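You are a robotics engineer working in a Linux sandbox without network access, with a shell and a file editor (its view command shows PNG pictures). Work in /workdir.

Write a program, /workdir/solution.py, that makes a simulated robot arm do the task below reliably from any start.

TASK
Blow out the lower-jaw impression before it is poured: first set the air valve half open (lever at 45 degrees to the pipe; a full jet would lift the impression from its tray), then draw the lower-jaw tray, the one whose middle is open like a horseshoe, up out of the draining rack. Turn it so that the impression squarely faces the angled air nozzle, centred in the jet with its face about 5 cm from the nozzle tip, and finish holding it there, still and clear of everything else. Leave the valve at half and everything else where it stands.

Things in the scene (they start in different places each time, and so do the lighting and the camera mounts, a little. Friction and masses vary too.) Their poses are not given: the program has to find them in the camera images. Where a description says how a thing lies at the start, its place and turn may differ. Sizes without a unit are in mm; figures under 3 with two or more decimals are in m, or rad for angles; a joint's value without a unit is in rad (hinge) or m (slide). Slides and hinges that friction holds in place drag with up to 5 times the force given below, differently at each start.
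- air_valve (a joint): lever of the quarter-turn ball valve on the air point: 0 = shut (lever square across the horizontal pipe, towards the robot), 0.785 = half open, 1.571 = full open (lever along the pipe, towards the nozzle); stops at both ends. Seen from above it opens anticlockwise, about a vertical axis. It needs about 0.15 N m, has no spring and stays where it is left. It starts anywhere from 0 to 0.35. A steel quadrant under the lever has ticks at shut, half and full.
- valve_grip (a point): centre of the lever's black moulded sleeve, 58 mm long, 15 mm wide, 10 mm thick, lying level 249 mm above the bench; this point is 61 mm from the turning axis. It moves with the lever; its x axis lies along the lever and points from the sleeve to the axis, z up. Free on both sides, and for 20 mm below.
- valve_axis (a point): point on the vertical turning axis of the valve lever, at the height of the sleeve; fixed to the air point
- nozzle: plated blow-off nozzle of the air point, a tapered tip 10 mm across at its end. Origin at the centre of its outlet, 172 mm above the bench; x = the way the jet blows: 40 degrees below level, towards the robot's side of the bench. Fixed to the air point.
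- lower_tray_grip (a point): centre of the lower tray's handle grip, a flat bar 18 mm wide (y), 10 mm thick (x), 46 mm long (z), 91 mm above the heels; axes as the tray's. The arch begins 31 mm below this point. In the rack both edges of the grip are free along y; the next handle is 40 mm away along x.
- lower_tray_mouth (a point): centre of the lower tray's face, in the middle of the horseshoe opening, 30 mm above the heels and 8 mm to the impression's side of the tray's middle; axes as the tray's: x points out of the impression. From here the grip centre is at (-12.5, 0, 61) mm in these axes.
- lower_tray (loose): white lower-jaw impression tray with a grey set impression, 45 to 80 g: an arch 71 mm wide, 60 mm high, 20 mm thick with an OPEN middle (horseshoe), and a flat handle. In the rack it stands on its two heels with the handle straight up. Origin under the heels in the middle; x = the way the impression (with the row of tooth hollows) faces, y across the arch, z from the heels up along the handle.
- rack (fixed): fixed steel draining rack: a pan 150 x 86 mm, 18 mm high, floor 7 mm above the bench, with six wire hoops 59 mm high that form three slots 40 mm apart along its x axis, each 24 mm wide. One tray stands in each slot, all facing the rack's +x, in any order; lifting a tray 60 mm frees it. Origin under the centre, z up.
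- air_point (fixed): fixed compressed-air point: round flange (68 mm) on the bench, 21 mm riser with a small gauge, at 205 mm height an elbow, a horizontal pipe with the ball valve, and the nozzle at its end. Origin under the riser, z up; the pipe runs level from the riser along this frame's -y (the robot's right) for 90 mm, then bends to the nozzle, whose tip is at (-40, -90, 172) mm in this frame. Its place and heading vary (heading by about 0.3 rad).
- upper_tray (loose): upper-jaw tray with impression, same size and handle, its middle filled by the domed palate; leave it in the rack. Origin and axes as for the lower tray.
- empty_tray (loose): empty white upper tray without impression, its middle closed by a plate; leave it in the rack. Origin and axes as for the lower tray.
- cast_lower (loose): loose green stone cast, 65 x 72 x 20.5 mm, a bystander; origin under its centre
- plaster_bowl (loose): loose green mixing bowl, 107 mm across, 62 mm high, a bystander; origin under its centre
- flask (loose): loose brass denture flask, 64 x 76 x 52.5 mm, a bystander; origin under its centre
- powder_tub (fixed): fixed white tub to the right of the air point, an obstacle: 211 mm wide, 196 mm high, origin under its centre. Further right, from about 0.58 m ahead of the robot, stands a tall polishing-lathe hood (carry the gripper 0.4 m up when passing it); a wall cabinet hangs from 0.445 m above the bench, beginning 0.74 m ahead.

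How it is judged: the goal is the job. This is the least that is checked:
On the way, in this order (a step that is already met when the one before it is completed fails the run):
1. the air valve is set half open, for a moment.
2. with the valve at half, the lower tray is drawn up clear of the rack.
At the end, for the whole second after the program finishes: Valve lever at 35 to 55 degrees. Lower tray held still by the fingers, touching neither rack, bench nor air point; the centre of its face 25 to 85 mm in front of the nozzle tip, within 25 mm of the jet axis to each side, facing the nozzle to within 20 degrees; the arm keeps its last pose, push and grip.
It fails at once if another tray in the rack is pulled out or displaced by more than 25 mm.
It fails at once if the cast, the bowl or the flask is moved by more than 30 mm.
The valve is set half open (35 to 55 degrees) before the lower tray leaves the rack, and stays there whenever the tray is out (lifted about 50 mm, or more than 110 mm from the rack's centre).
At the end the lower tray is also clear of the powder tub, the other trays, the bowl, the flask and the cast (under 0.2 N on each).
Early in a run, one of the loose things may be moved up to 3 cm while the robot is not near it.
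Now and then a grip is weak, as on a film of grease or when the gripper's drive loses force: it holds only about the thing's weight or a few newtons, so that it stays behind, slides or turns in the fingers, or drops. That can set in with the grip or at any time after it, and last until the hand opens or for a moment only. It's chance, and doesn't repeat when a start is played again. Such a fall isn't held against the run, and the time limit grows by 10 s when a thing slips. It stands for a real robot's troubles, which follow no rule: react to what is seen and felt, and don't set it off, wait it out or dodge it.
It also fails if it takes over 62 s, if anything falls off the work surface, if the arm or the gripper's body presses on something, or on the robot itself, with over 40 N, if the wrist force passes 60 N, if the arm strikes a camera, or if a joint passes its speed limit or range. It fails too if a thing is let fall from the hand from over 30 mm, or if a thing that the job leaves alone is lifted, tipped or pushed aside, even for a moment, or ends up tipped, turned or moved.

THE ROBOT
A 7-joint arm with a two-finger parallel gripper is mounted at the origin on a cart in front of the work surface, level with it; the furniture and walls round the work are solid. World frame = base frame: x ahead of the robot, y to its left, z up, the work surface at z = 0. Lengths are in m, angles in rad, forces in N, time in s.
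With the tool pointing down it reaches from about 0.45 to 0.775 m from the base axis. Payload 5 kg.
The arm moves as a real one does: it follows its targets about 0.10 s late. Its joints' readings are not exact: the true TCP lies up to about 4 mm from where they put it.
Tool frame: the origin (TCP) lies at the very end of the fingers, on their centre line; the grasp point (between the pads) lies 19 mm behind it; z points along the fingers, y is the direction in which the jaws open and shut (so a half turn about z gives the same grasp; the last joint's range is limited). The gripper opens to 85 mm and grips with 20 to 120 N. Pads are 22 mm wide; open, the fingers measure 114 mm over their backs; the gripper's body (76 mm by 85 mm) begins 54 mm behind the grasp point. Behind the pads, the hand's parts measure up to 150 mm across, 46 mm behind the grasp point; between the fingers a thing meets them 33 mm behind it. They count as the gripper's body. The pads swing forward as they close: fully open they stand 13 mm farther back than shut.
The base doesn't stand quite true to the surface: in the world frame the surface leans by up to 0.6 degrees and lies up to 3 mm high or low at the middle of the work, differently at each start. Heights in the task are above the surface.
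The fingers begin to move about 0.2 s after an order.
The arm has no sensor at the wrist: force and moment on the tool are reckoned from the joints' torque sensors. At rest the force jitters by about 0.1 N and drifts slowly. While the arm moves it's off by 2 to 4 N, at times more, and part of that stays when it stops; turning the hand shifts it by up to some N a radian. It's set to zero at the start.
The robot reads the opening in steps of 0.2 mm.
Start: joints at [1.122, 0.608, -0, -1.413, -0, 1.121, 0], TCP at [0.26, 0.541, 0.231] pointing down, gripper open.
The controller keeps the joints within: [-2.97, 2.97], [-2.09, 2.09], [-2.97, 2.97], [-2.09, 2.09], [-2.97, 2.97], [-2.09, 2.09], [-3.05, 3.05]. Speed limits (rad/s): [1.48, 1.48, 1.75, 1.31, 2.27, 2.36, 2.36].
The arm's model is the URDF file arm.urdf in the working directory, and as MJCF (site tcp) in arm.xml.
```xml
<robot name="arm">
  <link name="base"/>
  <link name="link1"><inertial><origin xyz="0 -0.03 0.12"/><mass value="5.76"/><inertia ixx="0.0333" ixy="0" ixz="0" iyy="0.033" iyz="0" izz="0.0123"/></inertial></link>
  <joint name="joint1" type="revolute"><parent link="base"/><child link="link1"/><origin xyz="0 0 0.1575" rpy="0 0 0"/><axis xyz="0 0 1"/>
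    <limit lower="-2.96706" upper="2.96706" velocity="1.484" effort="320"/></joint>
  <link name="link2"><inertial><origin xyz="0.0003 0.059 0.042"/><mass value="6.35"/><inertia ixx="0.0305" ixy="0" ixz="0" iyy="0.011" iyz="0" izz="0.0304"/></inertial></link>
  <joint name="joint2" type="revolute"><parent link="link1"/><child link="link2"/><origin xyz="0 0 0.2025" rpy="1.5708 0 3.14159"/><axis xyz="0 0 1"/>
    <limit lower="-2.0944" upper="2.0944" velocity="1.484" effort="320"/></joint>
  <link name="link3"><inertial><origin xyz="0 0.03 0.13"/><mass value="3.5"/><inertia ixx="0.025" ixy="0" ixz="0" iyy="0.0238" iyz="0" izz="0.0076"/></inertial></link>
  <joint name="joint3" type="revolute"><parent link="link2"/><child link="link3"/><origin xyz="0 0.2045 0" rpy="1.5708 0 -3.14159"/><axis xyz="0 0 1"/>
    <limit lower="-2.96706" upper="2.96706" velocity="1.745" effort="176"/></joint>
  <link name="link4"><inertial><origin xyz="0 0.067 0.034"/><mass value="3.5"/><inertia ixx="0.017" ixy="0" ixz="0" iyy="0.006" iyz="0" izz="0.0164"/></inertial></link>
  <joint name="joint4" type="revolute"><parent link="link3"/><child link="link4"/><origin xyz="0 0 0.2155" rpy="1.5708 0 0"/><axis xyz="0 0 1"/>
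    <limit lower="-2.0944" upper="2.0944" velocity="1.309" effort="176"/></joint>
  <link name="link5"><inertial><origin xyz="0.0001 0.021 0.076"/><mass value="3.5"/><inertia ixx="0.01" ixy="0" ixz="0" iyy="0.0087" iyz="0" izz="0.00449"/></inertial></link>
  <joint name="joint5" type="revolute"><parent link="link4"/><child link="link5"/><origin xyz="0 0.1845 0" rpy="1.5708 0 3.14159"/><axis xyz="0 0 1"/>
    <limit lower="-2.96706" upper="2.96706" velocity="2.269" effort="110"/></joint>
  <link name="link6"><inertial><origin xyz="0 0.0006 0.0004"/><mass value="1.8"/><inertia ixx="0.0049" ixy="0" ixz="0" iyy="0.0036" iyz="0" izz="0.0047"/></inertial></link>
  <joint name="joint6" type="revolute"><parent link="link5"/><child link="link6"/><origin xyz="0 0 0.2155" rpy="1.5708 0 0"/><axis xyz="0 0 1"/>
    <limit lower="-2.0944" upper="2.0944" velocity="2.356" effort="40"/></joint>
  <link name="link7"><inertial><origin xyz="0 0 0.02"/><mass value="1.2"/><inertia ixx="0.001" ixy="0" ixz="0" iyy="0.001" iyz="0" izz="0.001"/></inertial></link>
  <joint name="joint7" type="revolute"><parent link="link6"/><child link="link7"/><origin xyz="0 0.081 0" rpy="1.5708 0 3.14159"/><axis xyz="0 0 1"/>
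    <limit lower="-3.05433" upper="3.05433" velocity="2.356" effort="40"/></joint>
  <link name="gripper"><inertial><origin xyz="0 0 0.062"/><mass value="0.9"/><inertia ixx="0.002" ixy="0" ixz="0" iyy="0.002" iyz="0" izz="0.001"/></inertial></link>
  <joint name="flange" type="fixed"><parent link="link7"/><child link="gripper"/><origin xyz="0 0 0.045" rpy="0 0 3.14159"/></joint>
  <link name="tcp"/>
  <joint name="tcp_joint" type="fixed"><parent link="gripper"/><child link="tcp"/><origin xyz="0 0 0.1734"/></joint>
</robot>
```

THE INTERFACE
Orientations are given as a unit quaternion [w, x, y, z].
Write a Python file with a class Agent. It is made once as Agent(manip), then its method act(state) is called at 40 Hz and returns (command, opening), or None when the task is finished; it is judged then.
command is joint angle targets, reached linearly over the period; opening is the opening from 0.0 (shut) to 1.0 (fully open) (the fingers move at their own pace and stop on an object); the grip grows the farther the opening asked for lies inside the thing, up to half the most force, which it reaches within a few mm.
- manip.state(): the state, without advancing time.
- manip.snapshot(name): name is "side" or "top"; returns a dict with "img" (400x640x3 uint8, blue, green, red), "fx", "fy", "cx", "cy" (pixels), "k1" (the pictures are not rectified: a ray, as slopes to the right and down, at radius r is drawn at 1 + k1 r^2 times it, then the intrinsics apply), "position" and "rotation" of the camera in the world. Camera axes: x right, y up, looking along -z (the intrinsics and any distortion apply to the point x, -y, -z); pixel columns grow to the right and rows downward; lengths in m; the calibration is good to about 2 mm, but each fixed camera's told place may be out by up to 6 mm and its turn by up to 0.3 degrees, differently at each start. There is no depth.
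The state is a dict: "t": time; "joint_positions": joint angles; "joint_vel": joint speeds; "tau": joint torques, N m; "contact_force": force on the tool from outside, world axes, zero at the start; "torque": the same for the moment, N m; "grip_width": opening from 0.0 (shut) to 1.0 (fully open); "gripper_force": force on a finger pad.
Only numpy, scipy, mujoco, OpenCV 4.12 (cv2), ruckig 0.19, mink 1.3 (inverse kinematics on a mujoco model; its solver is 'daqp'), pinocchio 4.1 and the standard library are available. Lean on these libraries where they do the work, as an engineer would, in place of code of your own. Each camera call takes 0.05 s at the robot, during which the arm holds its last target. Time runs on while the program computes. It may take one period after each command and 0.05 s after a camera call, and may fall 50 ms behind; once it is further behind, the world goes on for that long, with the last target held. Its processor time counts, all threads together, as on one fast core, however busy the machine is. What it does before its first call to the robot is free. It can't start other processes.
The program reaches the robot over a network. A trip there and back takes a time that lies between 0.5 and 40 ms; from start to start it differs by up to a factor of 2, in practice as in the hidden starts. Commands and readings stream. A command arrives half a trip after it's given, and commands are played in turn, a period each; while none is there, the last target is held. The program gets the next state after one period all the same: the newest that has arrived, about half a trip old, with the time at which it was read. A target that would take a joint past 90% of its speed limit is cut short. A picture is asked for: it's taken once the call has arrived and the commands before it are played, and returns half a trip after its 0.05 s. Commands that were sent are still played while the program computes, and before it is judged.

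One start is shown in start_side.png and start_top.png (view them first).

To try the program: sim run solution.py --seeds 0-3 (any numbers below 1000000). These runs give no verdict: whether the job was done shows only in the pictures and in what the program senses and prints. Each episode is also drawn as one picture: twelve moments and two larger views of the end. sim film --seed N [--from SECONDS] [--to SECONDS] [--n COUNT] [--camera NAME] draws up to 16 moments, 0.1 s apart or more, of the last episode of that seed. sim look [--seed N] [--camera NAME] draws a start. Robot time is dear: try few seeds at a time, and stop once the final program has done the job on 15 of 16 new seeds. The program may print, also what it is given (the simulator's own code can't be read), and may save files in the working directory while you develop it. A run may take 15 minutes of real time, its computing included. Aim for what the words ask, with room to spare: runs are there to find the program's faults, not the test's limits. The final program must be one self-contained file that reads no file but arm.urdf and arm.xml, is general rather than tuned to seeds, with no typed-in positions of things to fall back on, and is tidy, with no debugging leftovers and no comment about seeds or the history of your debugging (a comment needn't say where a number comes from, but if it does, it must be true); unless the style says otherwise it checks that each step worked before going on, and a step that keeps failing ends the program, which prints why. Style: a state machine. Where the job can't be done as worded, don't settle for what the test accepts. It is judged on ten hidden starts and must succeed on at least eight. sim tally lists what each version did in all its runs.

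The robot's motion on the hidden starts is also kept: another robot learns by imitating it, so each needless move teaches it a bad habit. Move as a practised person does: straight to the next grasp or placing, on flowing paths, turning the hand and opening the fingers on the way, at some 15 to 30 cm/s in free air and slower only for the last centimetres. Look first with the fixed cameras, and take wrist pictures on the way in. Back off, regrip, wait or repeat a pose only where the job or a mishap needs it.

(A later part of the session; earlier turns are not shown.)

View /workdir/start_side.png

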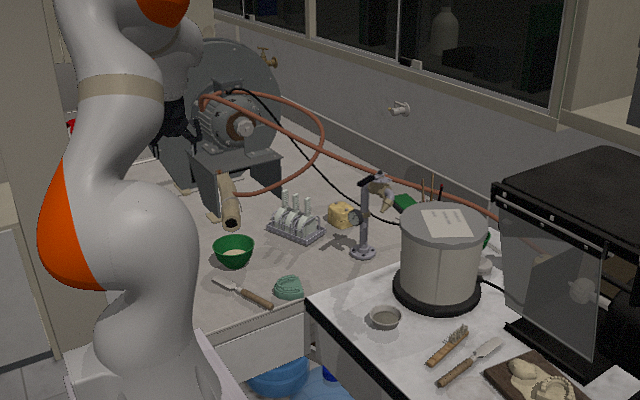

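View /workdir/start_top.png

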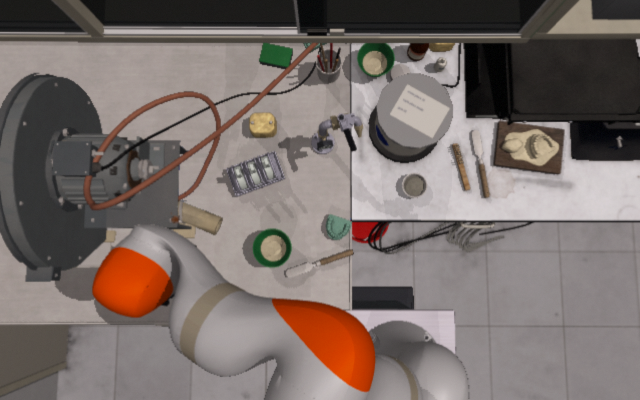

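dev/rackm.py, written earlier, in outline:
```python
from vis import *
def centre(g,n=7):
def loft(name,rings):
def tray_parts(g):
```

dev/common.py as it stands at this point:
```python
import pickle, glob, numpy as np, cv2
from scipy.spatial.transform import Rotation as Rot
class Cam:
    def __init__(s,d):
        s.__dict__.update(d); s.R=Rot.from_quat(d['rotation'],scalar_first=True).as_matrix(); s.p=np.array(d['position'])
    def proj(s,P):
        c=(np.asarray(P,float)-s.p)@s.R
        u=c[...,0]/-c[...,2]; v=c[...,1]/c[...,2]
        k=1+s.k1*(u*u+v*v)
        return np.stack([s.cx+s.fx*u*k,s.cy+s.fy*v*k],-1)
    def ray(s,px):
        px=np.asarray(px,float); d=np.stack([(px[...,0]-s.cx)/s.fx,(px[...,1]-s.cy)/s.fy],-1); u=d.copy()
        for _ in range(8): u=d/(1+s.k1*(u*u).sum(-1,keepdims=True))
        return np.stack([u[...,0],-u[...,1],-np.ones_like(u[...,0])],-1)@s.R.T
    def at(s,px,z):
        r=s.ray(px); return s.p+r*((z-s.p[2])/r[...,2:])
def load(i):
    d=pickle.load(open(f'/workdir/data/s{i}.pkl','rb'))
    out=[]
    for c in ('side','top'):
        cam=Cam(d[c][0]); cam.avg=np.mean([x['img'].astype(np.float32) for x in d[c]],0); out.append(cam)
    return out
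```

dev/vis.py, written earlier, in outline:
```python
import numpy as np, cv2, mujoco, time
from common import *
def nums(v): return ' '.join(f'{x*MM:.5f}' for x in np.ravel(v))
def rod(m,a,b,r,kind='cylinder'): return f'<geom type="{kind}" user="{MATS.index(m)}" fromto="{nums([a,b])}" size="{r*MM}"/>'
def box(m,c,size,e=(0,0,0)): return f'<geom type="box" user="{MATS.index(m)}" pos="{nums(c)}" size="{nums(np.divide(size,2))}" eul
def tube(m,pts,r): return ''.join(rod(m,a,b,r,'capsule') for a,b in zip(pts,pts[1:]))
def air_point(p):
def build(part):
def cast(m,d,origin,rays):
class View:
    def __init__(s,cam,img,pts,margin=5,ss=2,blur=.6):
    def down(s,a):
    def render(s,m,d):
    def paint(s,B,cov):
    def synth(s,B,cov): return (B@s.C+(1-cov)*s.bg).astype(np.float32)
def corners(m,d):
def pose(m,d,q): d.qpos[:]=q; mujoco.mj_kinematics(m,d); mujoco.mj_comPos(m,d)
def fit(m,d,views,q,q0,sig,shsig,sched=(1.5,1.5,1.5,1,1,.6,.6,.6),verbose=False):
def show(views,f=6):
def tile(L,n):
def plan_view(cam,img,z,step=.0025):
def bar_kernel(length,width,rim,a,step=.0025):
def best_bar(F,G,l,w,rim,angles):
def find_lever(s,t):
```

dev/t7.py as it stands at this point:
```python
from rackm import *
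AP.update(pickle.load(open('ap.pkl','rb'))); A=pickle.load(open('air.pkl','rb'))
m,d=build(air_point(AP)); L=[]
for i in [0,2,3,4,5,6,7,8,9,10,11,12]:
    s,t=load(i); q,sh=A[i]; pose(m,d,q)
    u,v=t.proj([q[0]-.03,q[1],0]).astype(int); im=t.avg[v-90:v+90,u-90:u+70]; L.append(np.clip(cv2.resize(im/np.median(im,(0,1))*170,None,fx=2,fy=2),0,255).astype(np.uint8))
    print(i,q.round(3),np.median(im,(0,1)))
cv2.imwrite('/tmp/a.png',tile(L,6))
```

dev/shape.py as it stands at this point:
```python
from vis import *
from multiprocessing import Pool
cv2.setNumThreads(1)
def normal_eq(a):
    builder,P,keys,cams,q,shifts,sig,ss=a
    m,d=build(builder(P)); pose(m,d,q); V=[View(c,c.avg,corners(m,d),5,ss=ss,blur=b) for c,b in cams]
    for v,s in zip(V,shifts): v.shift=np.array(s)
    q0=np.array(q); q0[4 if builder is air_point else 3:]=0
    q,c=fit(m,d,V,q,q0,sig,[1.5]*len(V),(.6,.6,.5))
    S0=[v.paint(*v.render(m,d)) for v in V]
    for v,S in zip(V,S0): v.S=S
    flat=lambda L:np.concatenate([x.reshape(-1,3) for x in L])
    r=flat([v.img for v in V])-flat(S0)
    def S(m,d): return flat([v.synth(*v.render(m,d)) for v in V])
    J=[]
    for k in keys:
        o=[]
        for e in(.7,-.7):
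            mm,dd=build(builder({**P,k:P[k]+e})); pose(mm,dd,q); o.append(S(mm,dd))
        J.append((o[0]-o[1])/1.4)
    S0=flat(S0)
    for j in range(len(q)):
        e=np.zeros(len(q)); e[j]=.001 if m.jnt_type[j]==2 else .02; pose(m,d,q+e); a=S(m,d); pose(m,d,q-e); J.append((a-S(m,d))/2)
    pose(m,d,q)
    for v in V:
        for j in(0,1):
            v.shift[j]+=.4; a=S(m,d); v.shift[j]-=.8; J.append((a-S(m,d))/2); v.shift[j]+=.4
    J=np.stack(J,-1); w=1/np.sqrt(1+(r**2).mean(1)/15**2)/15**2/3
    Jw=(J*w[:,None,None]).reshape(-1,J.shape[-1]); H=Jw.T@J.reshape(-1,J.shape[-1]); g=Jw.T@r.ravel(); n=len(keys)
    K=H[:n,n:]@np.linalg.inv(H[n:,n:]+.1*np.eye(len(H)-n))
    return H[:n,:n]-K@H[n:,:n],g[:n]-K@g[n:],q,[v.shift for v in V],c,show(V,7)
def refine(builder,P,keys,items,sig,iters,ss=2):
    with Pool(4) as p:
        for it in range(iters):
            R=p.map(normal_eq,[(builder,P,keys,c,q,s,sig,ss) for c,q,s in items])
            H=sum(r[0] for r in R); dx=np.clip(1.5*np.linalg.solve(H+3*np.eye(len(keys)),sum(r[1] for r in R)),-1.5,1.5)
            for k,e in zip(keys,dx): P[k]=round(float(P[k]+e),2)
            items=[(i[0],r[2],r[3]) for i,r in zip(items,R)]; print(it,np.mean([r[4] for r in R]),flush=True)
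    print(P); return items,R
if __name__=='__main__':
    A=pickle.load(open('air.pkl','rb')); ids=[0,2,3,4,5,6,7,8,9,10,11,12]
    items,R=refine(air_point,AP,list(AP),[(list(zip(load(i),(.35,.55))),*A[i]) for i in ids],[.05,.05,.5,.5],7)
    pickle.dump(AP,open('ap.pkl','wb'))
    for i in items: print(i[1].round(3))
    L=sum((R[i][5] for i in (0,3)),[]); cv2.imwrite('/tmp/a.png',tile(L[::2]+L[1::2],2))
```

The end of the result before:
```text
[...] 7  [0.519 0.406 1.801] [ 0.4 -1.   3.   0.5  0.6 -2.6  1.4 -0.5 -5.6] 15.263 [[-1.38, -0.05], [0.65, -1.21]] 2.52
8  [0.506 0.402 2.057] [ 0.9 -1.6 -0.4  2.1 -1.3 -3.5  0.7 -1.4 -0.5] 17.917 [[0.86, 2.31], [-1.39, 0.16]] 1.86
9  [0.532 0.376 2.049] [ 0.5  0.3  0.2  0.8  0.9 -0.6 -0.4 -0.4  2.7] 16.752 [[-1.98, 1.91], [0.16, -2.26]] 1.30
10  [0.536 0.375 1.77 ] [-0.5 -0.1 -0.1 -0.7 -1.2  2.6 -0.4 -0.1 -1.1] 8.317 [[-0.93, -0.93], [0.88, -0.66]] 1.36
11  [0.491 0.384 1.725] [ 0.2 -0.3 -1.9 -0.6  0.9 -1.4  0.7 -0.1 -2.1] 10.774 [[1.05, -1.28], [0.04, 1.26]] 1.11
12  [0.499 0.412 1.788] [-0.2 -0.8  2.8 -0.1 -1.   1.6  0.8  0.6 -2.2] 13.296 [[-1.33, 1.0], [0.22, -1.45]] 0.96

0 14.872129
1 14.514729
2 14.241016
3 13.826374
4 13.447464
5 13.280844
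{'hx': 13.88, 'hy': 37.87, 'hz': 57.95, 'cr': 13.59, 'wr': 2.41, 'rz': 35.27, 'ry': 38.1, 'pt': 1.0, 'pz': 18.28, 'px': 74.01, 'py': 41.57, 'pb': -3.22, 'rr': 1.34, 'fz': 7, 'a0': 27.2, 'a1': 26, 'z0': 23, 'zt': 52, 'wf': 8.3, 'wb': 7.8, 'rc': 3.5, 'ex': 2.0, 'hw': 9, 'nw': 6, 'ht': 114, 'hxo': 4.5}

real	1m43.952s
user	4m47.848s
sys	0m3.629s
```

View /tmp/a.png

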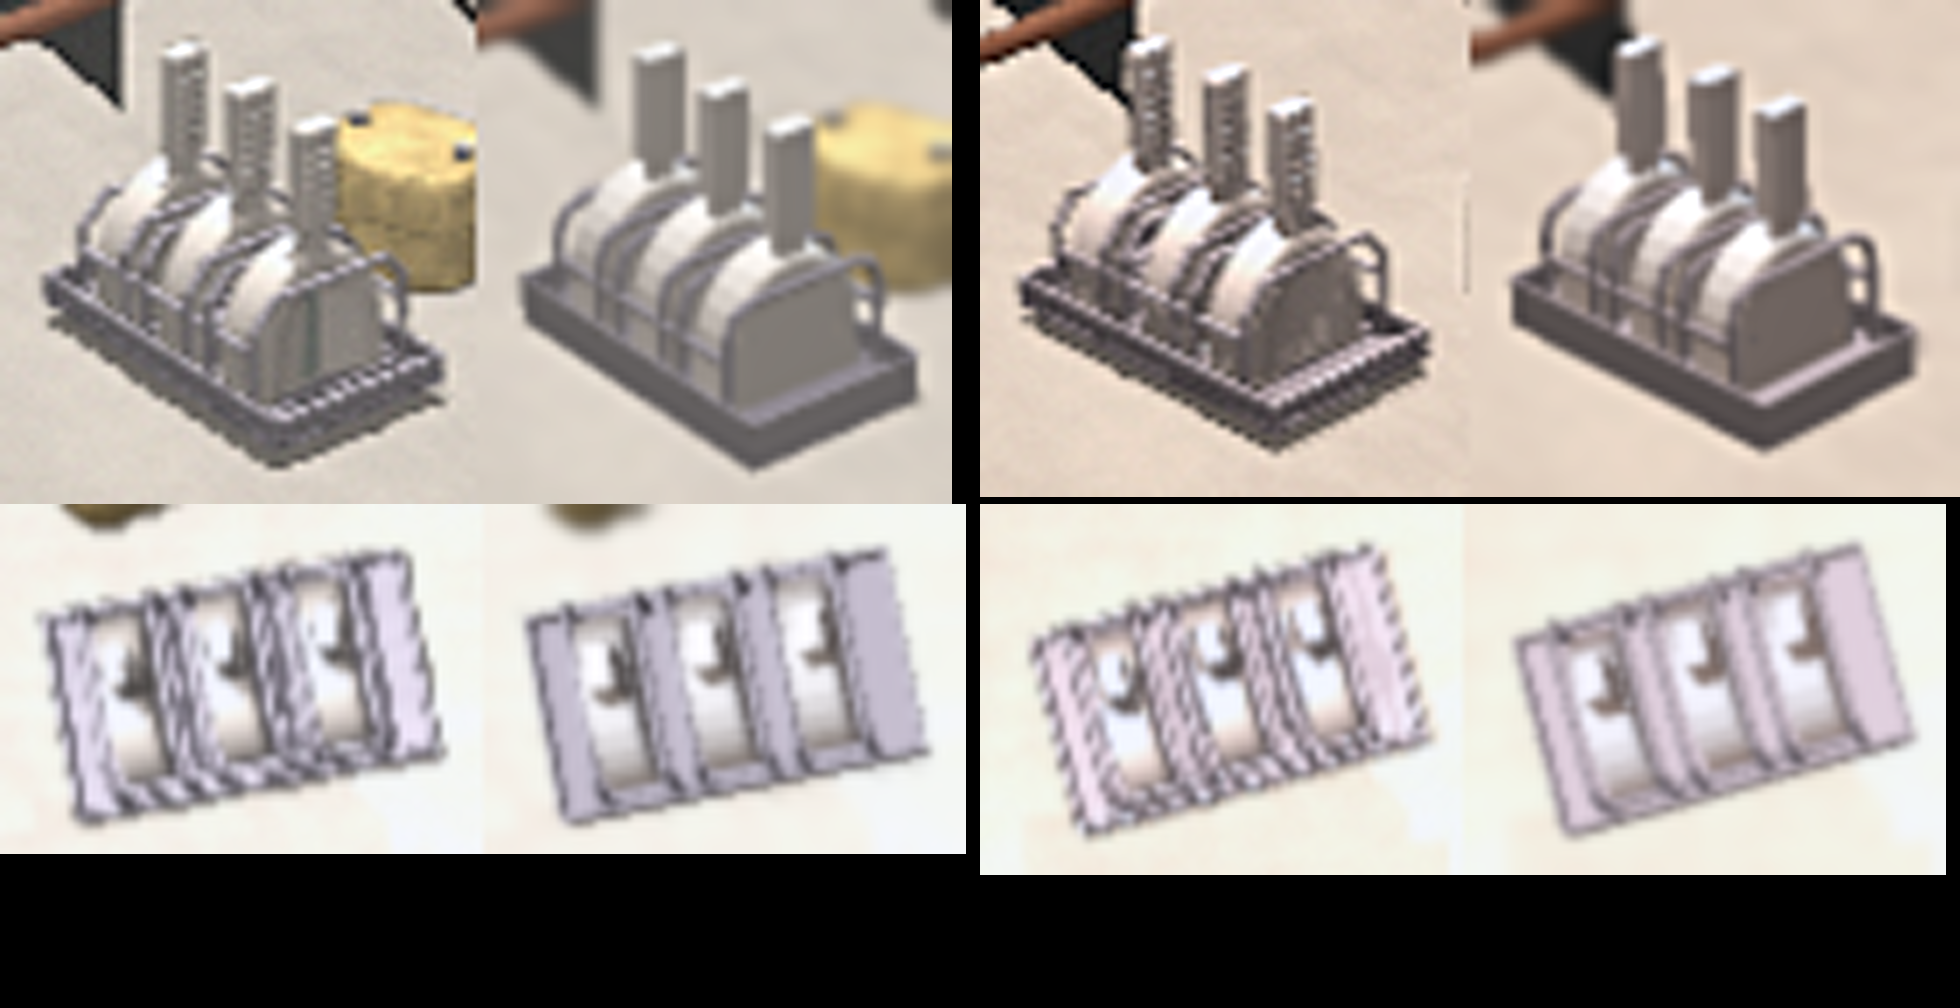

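```bash
cd /workdir/dev; cat > t8.py <<'E'
from rackm import *
RP.update(hx=13.6,hy=38,hz=57.7,cr=13,wr=1.6,rz=35,ry=38,pz=17.5,px=74,py=42,pb=3,rr=1.4)
pickle.dump(RP,open('rp.pkl','wb'))
A=pickle.load(open('rack.pkl','rb')); L=[]
m,d=build(rack(RP)); 
for i in range(12):
    s,t=load(i); q,sh=A[i]; pose(m,d,q); v=View(s,s.avg,corners(m,d),0,ss=12); v.shift=sh[0]; 
    r=s.ray(v.px-v.shift); r/=np.linalg.norm(r,axis=1,keepdims=True); gid,dist,nor=cast(m,d,s.p,r); gid=gid.reshape(v.h*12,-1)
    im=np.clip(cv2.resize((v.img-25)*255/(np.percentile(v.img,75)-15),None,fx=12,fy=12,interpolation=cv2.INTER_CUBIC),0,255).astype(np.uint8)
    mid=np.nonzero((m.geom_type==7)&(m.geom_dataid==1))[0]
    for g in mid:
        cs,_=cv2.findContours((gid==g).astype(np.uint8),0,1); cv2.drawContours(im,cs,-1,(0,0,255),1)
    c=((s.proj([q[0],q[1],.04])+v.shift-v.lo)*12).astype(int); im=im[c[1]-170:c[1]+170,c[0]-220:c[0]+260].copy()
    cv2.putText(im,str(i),(5,25),0,1,(0,0,255),2); L.append(im)
cv2.imwrite('/tmp/a.png',tile(L,4))
E
python t8.py; ls ../data/look | wc -l
```

View /tmp/a.png

```text
102
```

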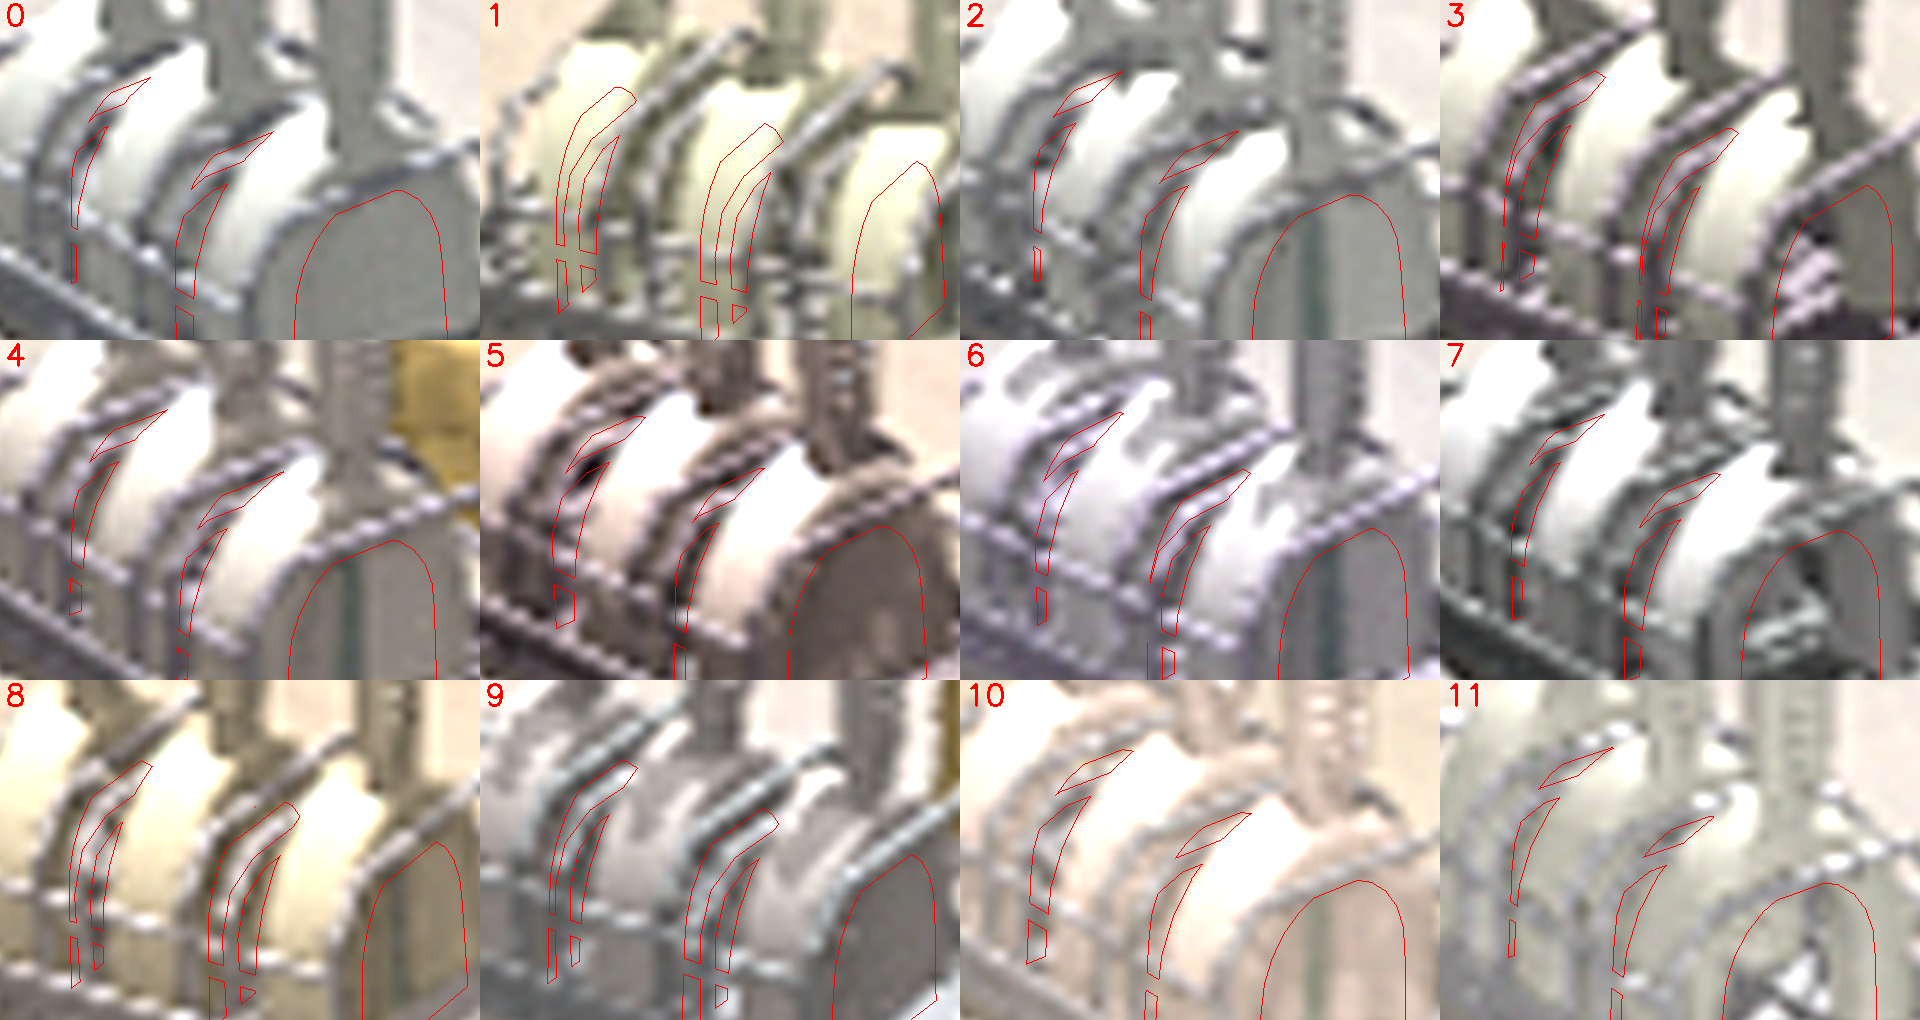

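```bash
cd /workdir/dev; cat > lookpose.py <<'E'
# camera pose of a `sim look` picture from the bench-plane homography to pictures with a told pose
from common import *
import sys,os
from scipy.optimize import least_squares
from multiprocessing import Pool
cv2.setNumThreads(1)
def prep(im):
    g=np.log(im.astype(np.float32).mean(2)+15); return cv2.GaussianBlur(g,(0,0),.8)-cv2.GaussianBlur(g,(0,0),5)
refs=[load(i) for i in (3,6,9)]
def track(a,b,pts,r=9,R=34):
    out=[]
    for u,v in pts:
        if min(u,v)<r or u>639-r or v>399-r: out.append((0,0,0)); continue
        x0,y0=max(u-R,0),max(v-R,0); M=cv2.matchTemplate(b[y0:v+R,x0:u+R],a[v-r:v+r+1,u-r:u+r+1],cv2.TM_CCOEFF_NORMED); j,i=np.unravel_index(M.argmax(),M.shape)
        if not(0<i<M.shape[1]-1 and 0<j<M.shape[0]-1): out.append((0,0,0)); continue
        f=lambda l,c,h:.5*(l-h)/(l-2*c+h)
        out.append((x0+i+r+f(*M[j,i-1:i+2]),y0+j+r+f(*M[j-1:j+2,i]),M.max()))
    return np.array(out)
def landmarks(ci):
    cams=[load(i)[ci] for i in range(13)]; a=prep(cams[6].avg)
    pts=cv2.goodFeaturesToTrack(a,500,.02,7).reshape(-1,2).astype(int); T=np.array([track(a,prep(c.avg),pts) for c in cams]); keep=[];X=[]
    for k in range(len(pts)):
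        ok=np.nonzero(T[:,k,2]>.85)[0]
        if len(ok)<12: continue
        r=cams[6].ray(pts[k]); 
        s=least_squares(lambda x:np.r_[np.ravel([cams[i].proj(x)-T[i,k,:2] for i in ok])],cams[6].p+1.4*r)
        if np.sqrt((s.fun**2).mean())<1.9 and .5<np.linalg.norm(s.x-cams[6].p)<2.5: keep.append(k); X.append(s.x)
    T=T[:,keep]; X=np.array(X); n=len(X)
    # bundle adjustment, cameras held near their told poses
    from scipy.sparse import lil_matrix
    def cam(i,e):
        c=Cam.__new__(Cam); c.__dict__.update(cams[i].__dict__); c.p=cams[i].p+e[:3]; c.R=Rot.from_rotvec(e[3:]).as_matrix()@cams[i].R; return c
    def res(z):
        E=z[:78].reshape(13,6); Y=z[78:].reshape(-1,3)
        return np.r_[np.ravel([(cam(i,E[i]).proj(Y)-T[i,:,:2])*(T[i,:,2:]>.85)/.2 for i in range(13)]),(E/([.003]*3+[.003]*3)).ravel()]
    s=least_squares(res,np.r_[np.zeros(78),X.ravel()],loss='soft_l1',x_scale='jac',max_nfev=25)
    e=abs(s.fun[:13*n*2]).reshape(13,n,2).mean((0,2))*.2; good=e<.25; print(ci,n,good.sum(),np.median(e))
    return a,pts[keep][good],s.x[78:].reshape(-1,3)[good],cams[6]
def solve(img,LM):
    a,pts,X,c0=LM; T=track(a,prep(img),pts); ok=T[:,2]>.8
    def cam(e):
        d={k:getattr(c0,k) for k in('fx','fy','cx','cy','k1')}; d.update(img=img,position=c0.p+e[:3],rotation=Rot.from_matrix(Rot.from_rotvec(e[3:]).as_matrix()@c0.R).as_quat(scalar_first=True)); return d
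    s=least_squares(lambda e:(Cam(cam(e)).proj(X[ok])-T[ok,:2]).ravel(),np.zeros(6),loss='cauchy',f_scale=.4,x_scale=.01)
    return cam(s.x),np.median(abs(s.fun))
if __name__=='__main__':
    if not os.path.exists('lm.pkl'): pickle.dump(Pool(2).map(landmarks,(0,1)),open('lm.pkl','wb'))
    LM=pickle.load(open('lm.pkl','rb'))
    for i in (0,1): 
        for ci in(0,1): c=load(i)[ci]; d,e=solve(c.img,LM[ci]); print('check',(d['position']-c.p).round(4),e)
    for f in sorted(glob.glob('../data/look/top_*')):
        i=int(f.split('_')[-1][:-4])
        if os.path.exists(f'../data/s{i}.pkl'): continue
        D={};E=[]
        for ci,n in enumerate(('side','top')): d,e=solve(cv2.imread(f'../data/look/{n}_{i}.png'),LM[ci]); D[n]=[d]; E.append(round(e,2))
        pickle.dump(D,open(f'../data/s{i}.pkl','wb'))
        if max(E)>.3: print(i,E)
E
export OMP_NUM_THREADS=1; time python lookpose.py; ls ../data/*.pkl | wc -l
```

```text
0 109 74 0.16990043591500656
check [-0.001   0.0036  0.0078] 0.11252602358081276
check [-0.0004  0.0097 -0.0059] 0.08598983824349204
check [-0.0063  0.0003 -0.0025] 0.08555697156284481
check [-0.0035 -0.0028  0.0005] 0.09063492881159618
76

real	1m11.720s
user	1m34.485s
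sys	0m3.253s
```

```bash
cd /workdir/dev; cat > vis2.py <<'E'
from rackm import *
import os,vis
if os.path.exists('rp2.pkl'): RP.update(pickle.load(open('rp2.pkl','rb')))
else: RP.update(pickle.load(open('rp.pkl','rb')))
class Shadows:
    CELL=.002; HALF=np.array([.2,.18])
    def __init__(s,m,d):
        pose(m,d,np.zeros(m.nq)); pts=[]
        for e in([0,0,1],[1,.7,.7],[-1,.7,.7],[1,-.7,.7],[-1,-.7,.7]):
            e=np.array(e)/np.linalg.norm(e); a=np.cross(e,[0,1,.01]); a/=np.linalg.norm(a); b=np.cross(e,a); g=np.arange(-.1,.1,.0012)
            r=(np.array([0,0,.05])-2*e+g[:,None,None]*a+g[None,:,None]*b).reshape(-1,3); r/=np.linalg.norm(r,axis=1,keepdims=True)
            gid,dist,_=cast(m,d,2*e,r); pts.append((2*e+r*dist[:,None])[gid>=0])
        P=np.vstack(pts); P=P[np.unique(np.round(P/.0012).astype(int),axis=0,return_index=True)[1]]; s.P=P[np.argsort(P[:,2])].astype(np.float32); s.maps={}
        s.shape=(2*s.HALF/s.CELL).astype(int)+1
    def cell(s,X,sl): 
        i=((X[:,0]-X[:,2]*sl[0]+s.HALF[0])/s.CELL+.5).astype(np.int32).clip(0,s.shape[0]-1); j=((X[:,1]-X[:,2]*sl[1]+s.HALF[1])/s.CELL+.5).astype(np.int32).clip(0,s.shape[1]-1)
        return i*s.shape[1]+j
    def lit(s,X,N,sl):
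        key=tuple(np.round(sl,3))
        if key not in s.maps:
            H=np.full(s.shape.prod(),-1,np.float32); H[s.cell(s.P,sl)]=s.P[:,2]; s.maps[key]=H
        Y=X+N*.002; l=np.array([*sl,1])/np.linalg.norm([*sl,1])
        return np.maximum(N@l,0)*(s.maps[key][s.cell(Y,sl)]<Y[:,2]+.002)
class RV(View):
    lights=[]; shadows=None
    def trace(s,m,d):
        r=s.cam.ray(s.px-s.shift); r/=np.linalg.norm(r,axis=1,keepdims=True)
        gid,dist,nor=cast(m,d,s.cam.p,r); hit=gid>=0
        dist=np.where(hit,dist,-s.cam.p[2]/r[:,2]); nor[~hit]=0,0,1
        s.gid,s.X,s.nor,s.dist,s.r=gid,s.cam.p+r*dist[:,None],nor,dist,r
        R=d.xmat[1].reshape(3,3); s.Xl=((s.X-d.xpos[1])@R).astype(np.float32); s.Nl=(nor@R).astype(np.float32)
        s.mat=np.where(hit,m.geom_user[gid,0],-1).astype(int); s.ms=np.unique(m.geom_user[:,0])
    def basis(s):
        hit=s.gid>=0; one=np.ones(len(hit))
        lit=[s.shadows.lit(s.Xl,s.Nl,l) for l in s.lights]
        sh=np.stack([one,-(s.nor*s.r).sum(1),np.maximum(s.nor[:,2],0)]+lit,1).astype(np.float32)
        B=s.down(np.hstack([(s.mat==k)[:,None]*sh for k in s.ms]+[(~hit)[:,None]*sh[:,[0,*range(3,sh.shape[1])]],hit[:,None]]))
        return B[...,:-1],B[...,-1:]
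    def render(s,m,d): s.trace(m,d); return s.basis()
    def paint(s,B,cov):
        use=cv2.dilate((cov[...,0]>.1).astype(np.uint8),np.ones((9,9),np.uint8))>0; A=B[use]; y=s.img[use]; w=np.ones(len(A))
        for _ in range(3):
            Aw=A*w[:,None]; s.C=np.linalg.solve(Aw.T@A+.02*np.eye(A.shape[1]),Aw.T@y); w=1/(1+((y-A@s.C)**2).mean(1)/15**2)
        free=cv2.erode((abs(cov[...,0])<.03).astype(np.float32),np.ones((3,3),np.uint8)); e=(s.img-B@s.C).astype(np.float32)
        s.bg=cv2.GaussianBlur(e*free[...,None],(0,0),1.5)/(cv2.GaussianBlur(free,(0,0),1.5)+.02)[...,None]
        return s.synth(B,cov)
def find_lights(views,shadows,K=2):
    X=[];N=[];y=[];G=[]
    for k,v in enumerate(views):
        idx=np.arange(len(v.gid)).reshape(v.h,v.ss,v.w,v.ss)[:,v.ss//2,:,v.ss//2].ravel(); mat=v.mat.reshape(v.h,v.ss,v.w,v.ss); pure=(mat.min((1,3))==mat.max((1,3))).ravel()
        I=np.log(v.img.mean(2).ravel()+1); ok=pure&(v.Nl[idx,2]>.6)&(v.mat[idx]!=7)
        X.append(v.Xl[idx[ok]]);N.append(v.Nl[idx[ok]]); g=v.mat[idx[ok]]; I=I[ok]
        for j in np.unique(g): I[g==j]=np.clip(I[g==j]-np.percentile(I[g==j],80),-.8,.15)
        y.append(I); G.append(g+10*k)
    X,N,y,G=map(np.concatenate,(X,N,y,G)); A=(G[:,None]==np.unique(G))*1.; A=np.c_[A,N[:,2]]; out=[]
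    g=np.arange(-1.2,1.21,.1); cand=[(a,b) for a in g for b in g if a*a+b*b<1.5]
    F0=np.array([shadows.lit(X,N,c) for c in cand])
    def best(F):
        F=F-(F@Q)@Q.T; return ((F@y)/np.sqrt((F*F).sum(1)+1e-6))
    for k in range(K):
        Q=np.linalg.qr(A)[0]; c=np.array(cand[best(F0).argmax()])
        loc=[c+(a,b) for a in(-.066,-.033,0,.033,.066) for b in(-.066,-.033,0,.033,.066)]; F=np.array([shadows.lit(X,N,c) for c in loc]); b=best(F); j=b.argmax()
        out.append(loc[j]); A=np.c_[A,F[j]]
    return out
_sh=None
def shadows():
    global _sh
    if _sh is None: _sh=Shadows(*build(rack(RP)))
    return _sh
def fit_rack(i,m,d):
    s,t=load(i); P,a,sc=find_rack(t)
    q0=np.r_[P[:2],a+np.pi,np.zeros(9)]; pose(m,d,q0)
    V=[RV(c,c.avg,corners(m,d),7) for c in(s,t)]
    for v in V: v.shadows=shadows()
    tight=[.05,.05,.5]+[1e-5]*9
    q,c=fit(m,d,V,q0,q0,tight,[1.5,1.5],(2,2,1.5,1.5,1))
    for sched,sig in(((1,1,.7),tight),((.7,.6,.5,.5),SIG)):
        for v in V: v.trace(m,d)
        L=find_lights(V,shadows())
        for v in V: v.lights=L
        q,c=fit(m,d,V,q,q0,sig,[1.5,1.5],sched)
    return q,c,V,L
def go(i):
    m,d=build(rack(RP)); t0=time.time(); q,c,V,L=fit_rack(i,m,d)
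    return f'{i}  {q[:3].round(3)} {(q[3:]*1e3).round(1)} {c:.1f} {[v.shift.round(2).tolist() for v in V]} {np.round(L,2).tolist()} {time.time()-t0:.2f}',(q,[v.shift for v in V],L),show(V,5)
if __name__=='__main__':
    from multiprocessing import Pool
    import sys
    cv2.setNumThreads(1); np.set_printoptions(linewidth=200,suppress=True); shadows()
    R=Pool(4).map(go,range(int(sys.argv[1]))); print('\n'.join(r[0] for r in R))
    pickle.dump([r[1] for r in R],open('rack2.pkl','wb'))
    L=sum((R[i][2] for i in (0,1,2,5)),[]); cv2.imwrite('/tmp/a.png',tile(L,2))
E
export OMP_NUM_THREADS=1; time python vis2.py 13
```

View /tmp/a.png

```text
0  [0.523 0.376 1.712] [-0.4 -1.1  4.2 -0.2  1.3 -5.1 -0.2  1.  -0.5] 8.1 [[-1.29, 0.55], [0.44, -1.31]] [[0.23, -0.03], [0.3, 0.2]] 9.27
1  [0.511 0.414 2.121] [ 0.2  0.4  5.1 -0.6 -0.6  1.5 -0.4 -1.2  3.5] 16.9 [[-0.18, 0.48], [-0.11, -0.3]] [[1.2, -0.2], [-0.23, 0.03]] 9.73
2  [0.507 0.379 1.739] [ 0.   0.4  0.7  0.2  0.5 -1.5 -0.4 -0.1 -0.1] 9.3 [[-0.94, -1.28], [1.0, -0.54]] [[0.6, -0.13], [0.53, -0.1]] 8.68
3  [0.494 0.364 1.961] [ 0.3  0.9 -1.1 -0.6  0.2  4.1  0.1 -0.7  3.6] 9.9 [[0.27, 1.17], [-0.66, -0.02]] [[0.03, 0.03], [0.0, 0.0]] 9.15
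4  [0.533 0.386 1.731] [-0.3  0.3 -2.   0.1 -0.5  0.1  0.4 -0.  -1.7] 9.6 [[0.54, 0.14], [-0.32, 0.45]] [[0.1, 0.0], [0.0, 1.27]] 7.53
5  [0.529 0.4   1.831] [ 0.2  1.   5.  -0.5 -1.   2.4  0.   1.1 -1. ] 11.5 [[-0.7, -0.94], [0.72, -0.41]] [[-0.17, 0.07], [0.13, 0.0]] 5.75
6  [0.521 0.378 1.865] [-0.9  0.9  2.9  0.5  0.2 -0.8 -0.2 -0.7  2.9] 6.4 [[0.23, -1.97], [0.72, 0.74]] [[0.0, -0.23], [-0.07, -0.13]] 7.43
7  [0.52  0.407 1.805] [-0.5 -0.   3.5 -0.1  1.4 -2.3  0.7  0.4 -4.2] 10.0 [[-1.34, -0.35], [0.75, -1.12]] [[0.0, 0.0], [0.1, 0.1]] 7.27
8  [0.507 0.405 2.055] [-0.7 -0.5  5.7  0.7 -0.1  1.3 -0.9 -0.1  2.4] 9.1 [[0.88, 1.64], [-1.11, 0.36]] [[0.13, 0.0], [0.17, -0.13]] 7.60
9  [0.53  0.374 2.047] [ 0.1 -0.1  3.   0.9  0.3  0.6  0.1 -0.8  4.7] 13.4 [[-1.78, 0.97], [0.47, -1.84]] [[-0.03, 0.33], [-0.13, -0.2]] 7.27
10  [0.537 0.375 1.765] [-0.3  0.2  0.9 -0.5 -1.2  1.8 -0.3  0.4 -1.5] 5.2 [[-0.83, -1.18], [0.94, -0.51]] [[-0.17, 0.17], [0.07, 0.0]] 6.66
11  [0.491 0.384 1.717] [ 0.1 -0.6 -0.3 -0.6  0.7  0.1  0.1  0.   1.8] 6.6 [[0.89, -1.26], [0.11, 1.1]] [[0.6, -0.8], [0.57, -0.87]] 6.27
12  [0.5   0.413 1.787] [-0.7 -0.2  3.  -0.5 -0.2  1.7 -0.1  1.4 -3.9] 10.5 [[-1.31, 0.9], [0.25, -1.41]] [[-0.07, 0.0], [-0.13, 0.17]] 5.24

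real	0m30.049s
user	1m4.983s
sys	0m9.439s
```

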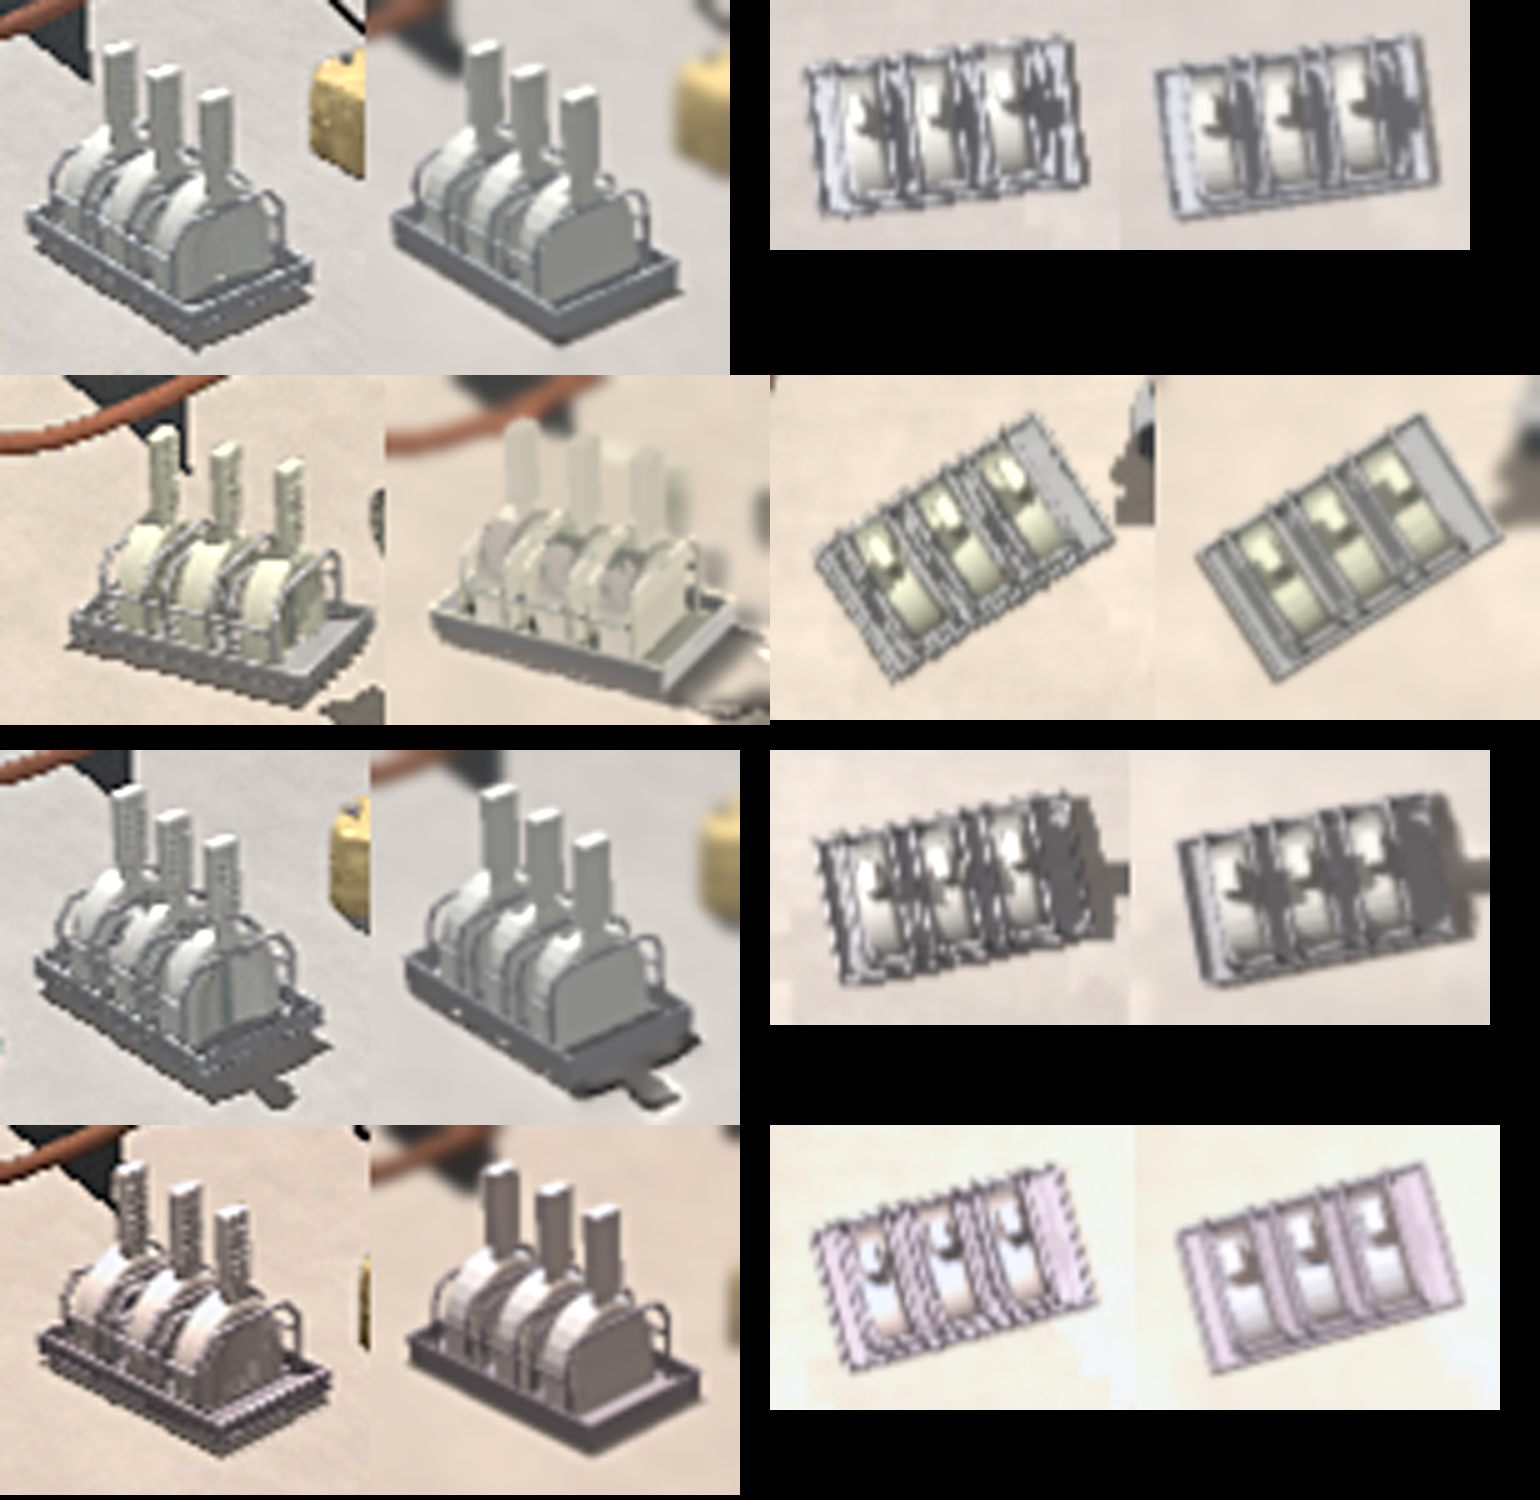

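```bash
cd /workdir/dev; export OMP_NUM_THREADS=1; python lookpose.py; ls ../data/s*.pkl | wc -l; python - <<'E'
s=open('vis2.py').read()
s=s.replace("def fit_rack(","""ALB=np.array([.75,.7,.1,.35,.8,1.,1.,.75,.95])
def register(v,m,d,reach=8):
    v.trace(m,d); T=v.down(ALB[v.mat]*(.5+.5*np.maximum(v.nor[:,2],0)))[...,0]; cov=v.down(v.gid>=0)[...,0]
    mask=cv2.dilate((cov>.3).astype(np.float32),np.ones((5,5),np.uint8))
    I=v.cam.avg[v.lo[1]-reach:v.hi[1]+reach,v.lo[0]-reach:v.hi[0]+reach].mean(2)
    M=cv2.matchTemplate(I,T,cv2.TM_CCOEFF_NORMED,mask=mask); j,i=np.unravel_index(M.argmax(),M.shape)
    v.shift=v.shift+(i-reach,j-reach); return M.max()
def fit_rack(""")
s=s.replace("    for v in V: v.shadows=shadows()","    for v in V: v.shadows=shadows()\n    register(V[0],m,d)")
s=s.replace("(2,2,1.5,1.5,1))","(1.5,1,1))")
open('vis2.py','w').write(s)
s=open('shape.py').read()
s=s.replace("V=[View(c,c.avg,corners(m,d),5,ss=ss,blur=b) for c,b in cams]","V=[RV(c,c.avg,corners(m,d),5,ss=ss,blur=b) for c,b in cams[0]]\n    for v in V: v.shadows=shadows(); v.lights=cams[1]").replace("from vis import *","from vis2 import *")
s=s[:s.index("if __name__")].replace("(.6,.6,.5))","(.5,.5))").replace("for e in(.7,-.7):","for e in np.array([.7,-.7])*(.3 if k in('wr','rr','ex') else 1):").replace("(o[0]-o[1])/1.4","(o[0]-o[1])/-2/e")
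open('shape2.py','w').write(s)
E
time python vis2.py 85 | cut -c1-170
```

```text
check [-0.001   0.0036  0.0078] 0.11252602358081276
check [-0.0004  0.0097 -0.0059] 0.08598983824349204
check [-0.0063  0.0003 -0.0025] 0.08555697156284481
check [-0.0035 -0.0028  0.0005] 0.09063492881159618
84
multiprocessing.pool.RemoteTraceback: 
"""
Traceback (most recent call last):
  File "/workdir/dev/vis2.py", line 92, in go
    m,d=build(rack(RP)); t0=time.time(); q,c,V,L=fit_rack(i,m,d)
                                                 ~~~~~~~~^^^^^^^
  File "/workdir/dev/vis2.py", line 78, in fit_rack
    s,t=load(i); P,a,sc=find_rack(t)
        ~~~~^^^
  File "/workdir/dev/common.py", line 18, in load
    d=pickle.load(open(f'/workdir/data/s{i}.pkl','rb'))
                  ~~~~^^^^^^^^^^^^^^^^^^^^^^^^^^^^^^^^
FileNotFoundError: [Errno 2] No such file or directory: '/workdir/data/s84.pkl'
"""

The above exception was the direct cause of the following exception:

Traceback (most recent call last):
  File "/workdir/dev/vis2.py", line 98, in <module>
    R=Pool(4).map(go,range(int(sys.argv[1]))); print('\n'.join(r[0] for r in R))
FileNotFoundError: [Errno 2] No such file or directory: '/workdir/data/s84.pkl'

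real	2m3.239s
user	6m11.345s
sys	0m42.593s
```

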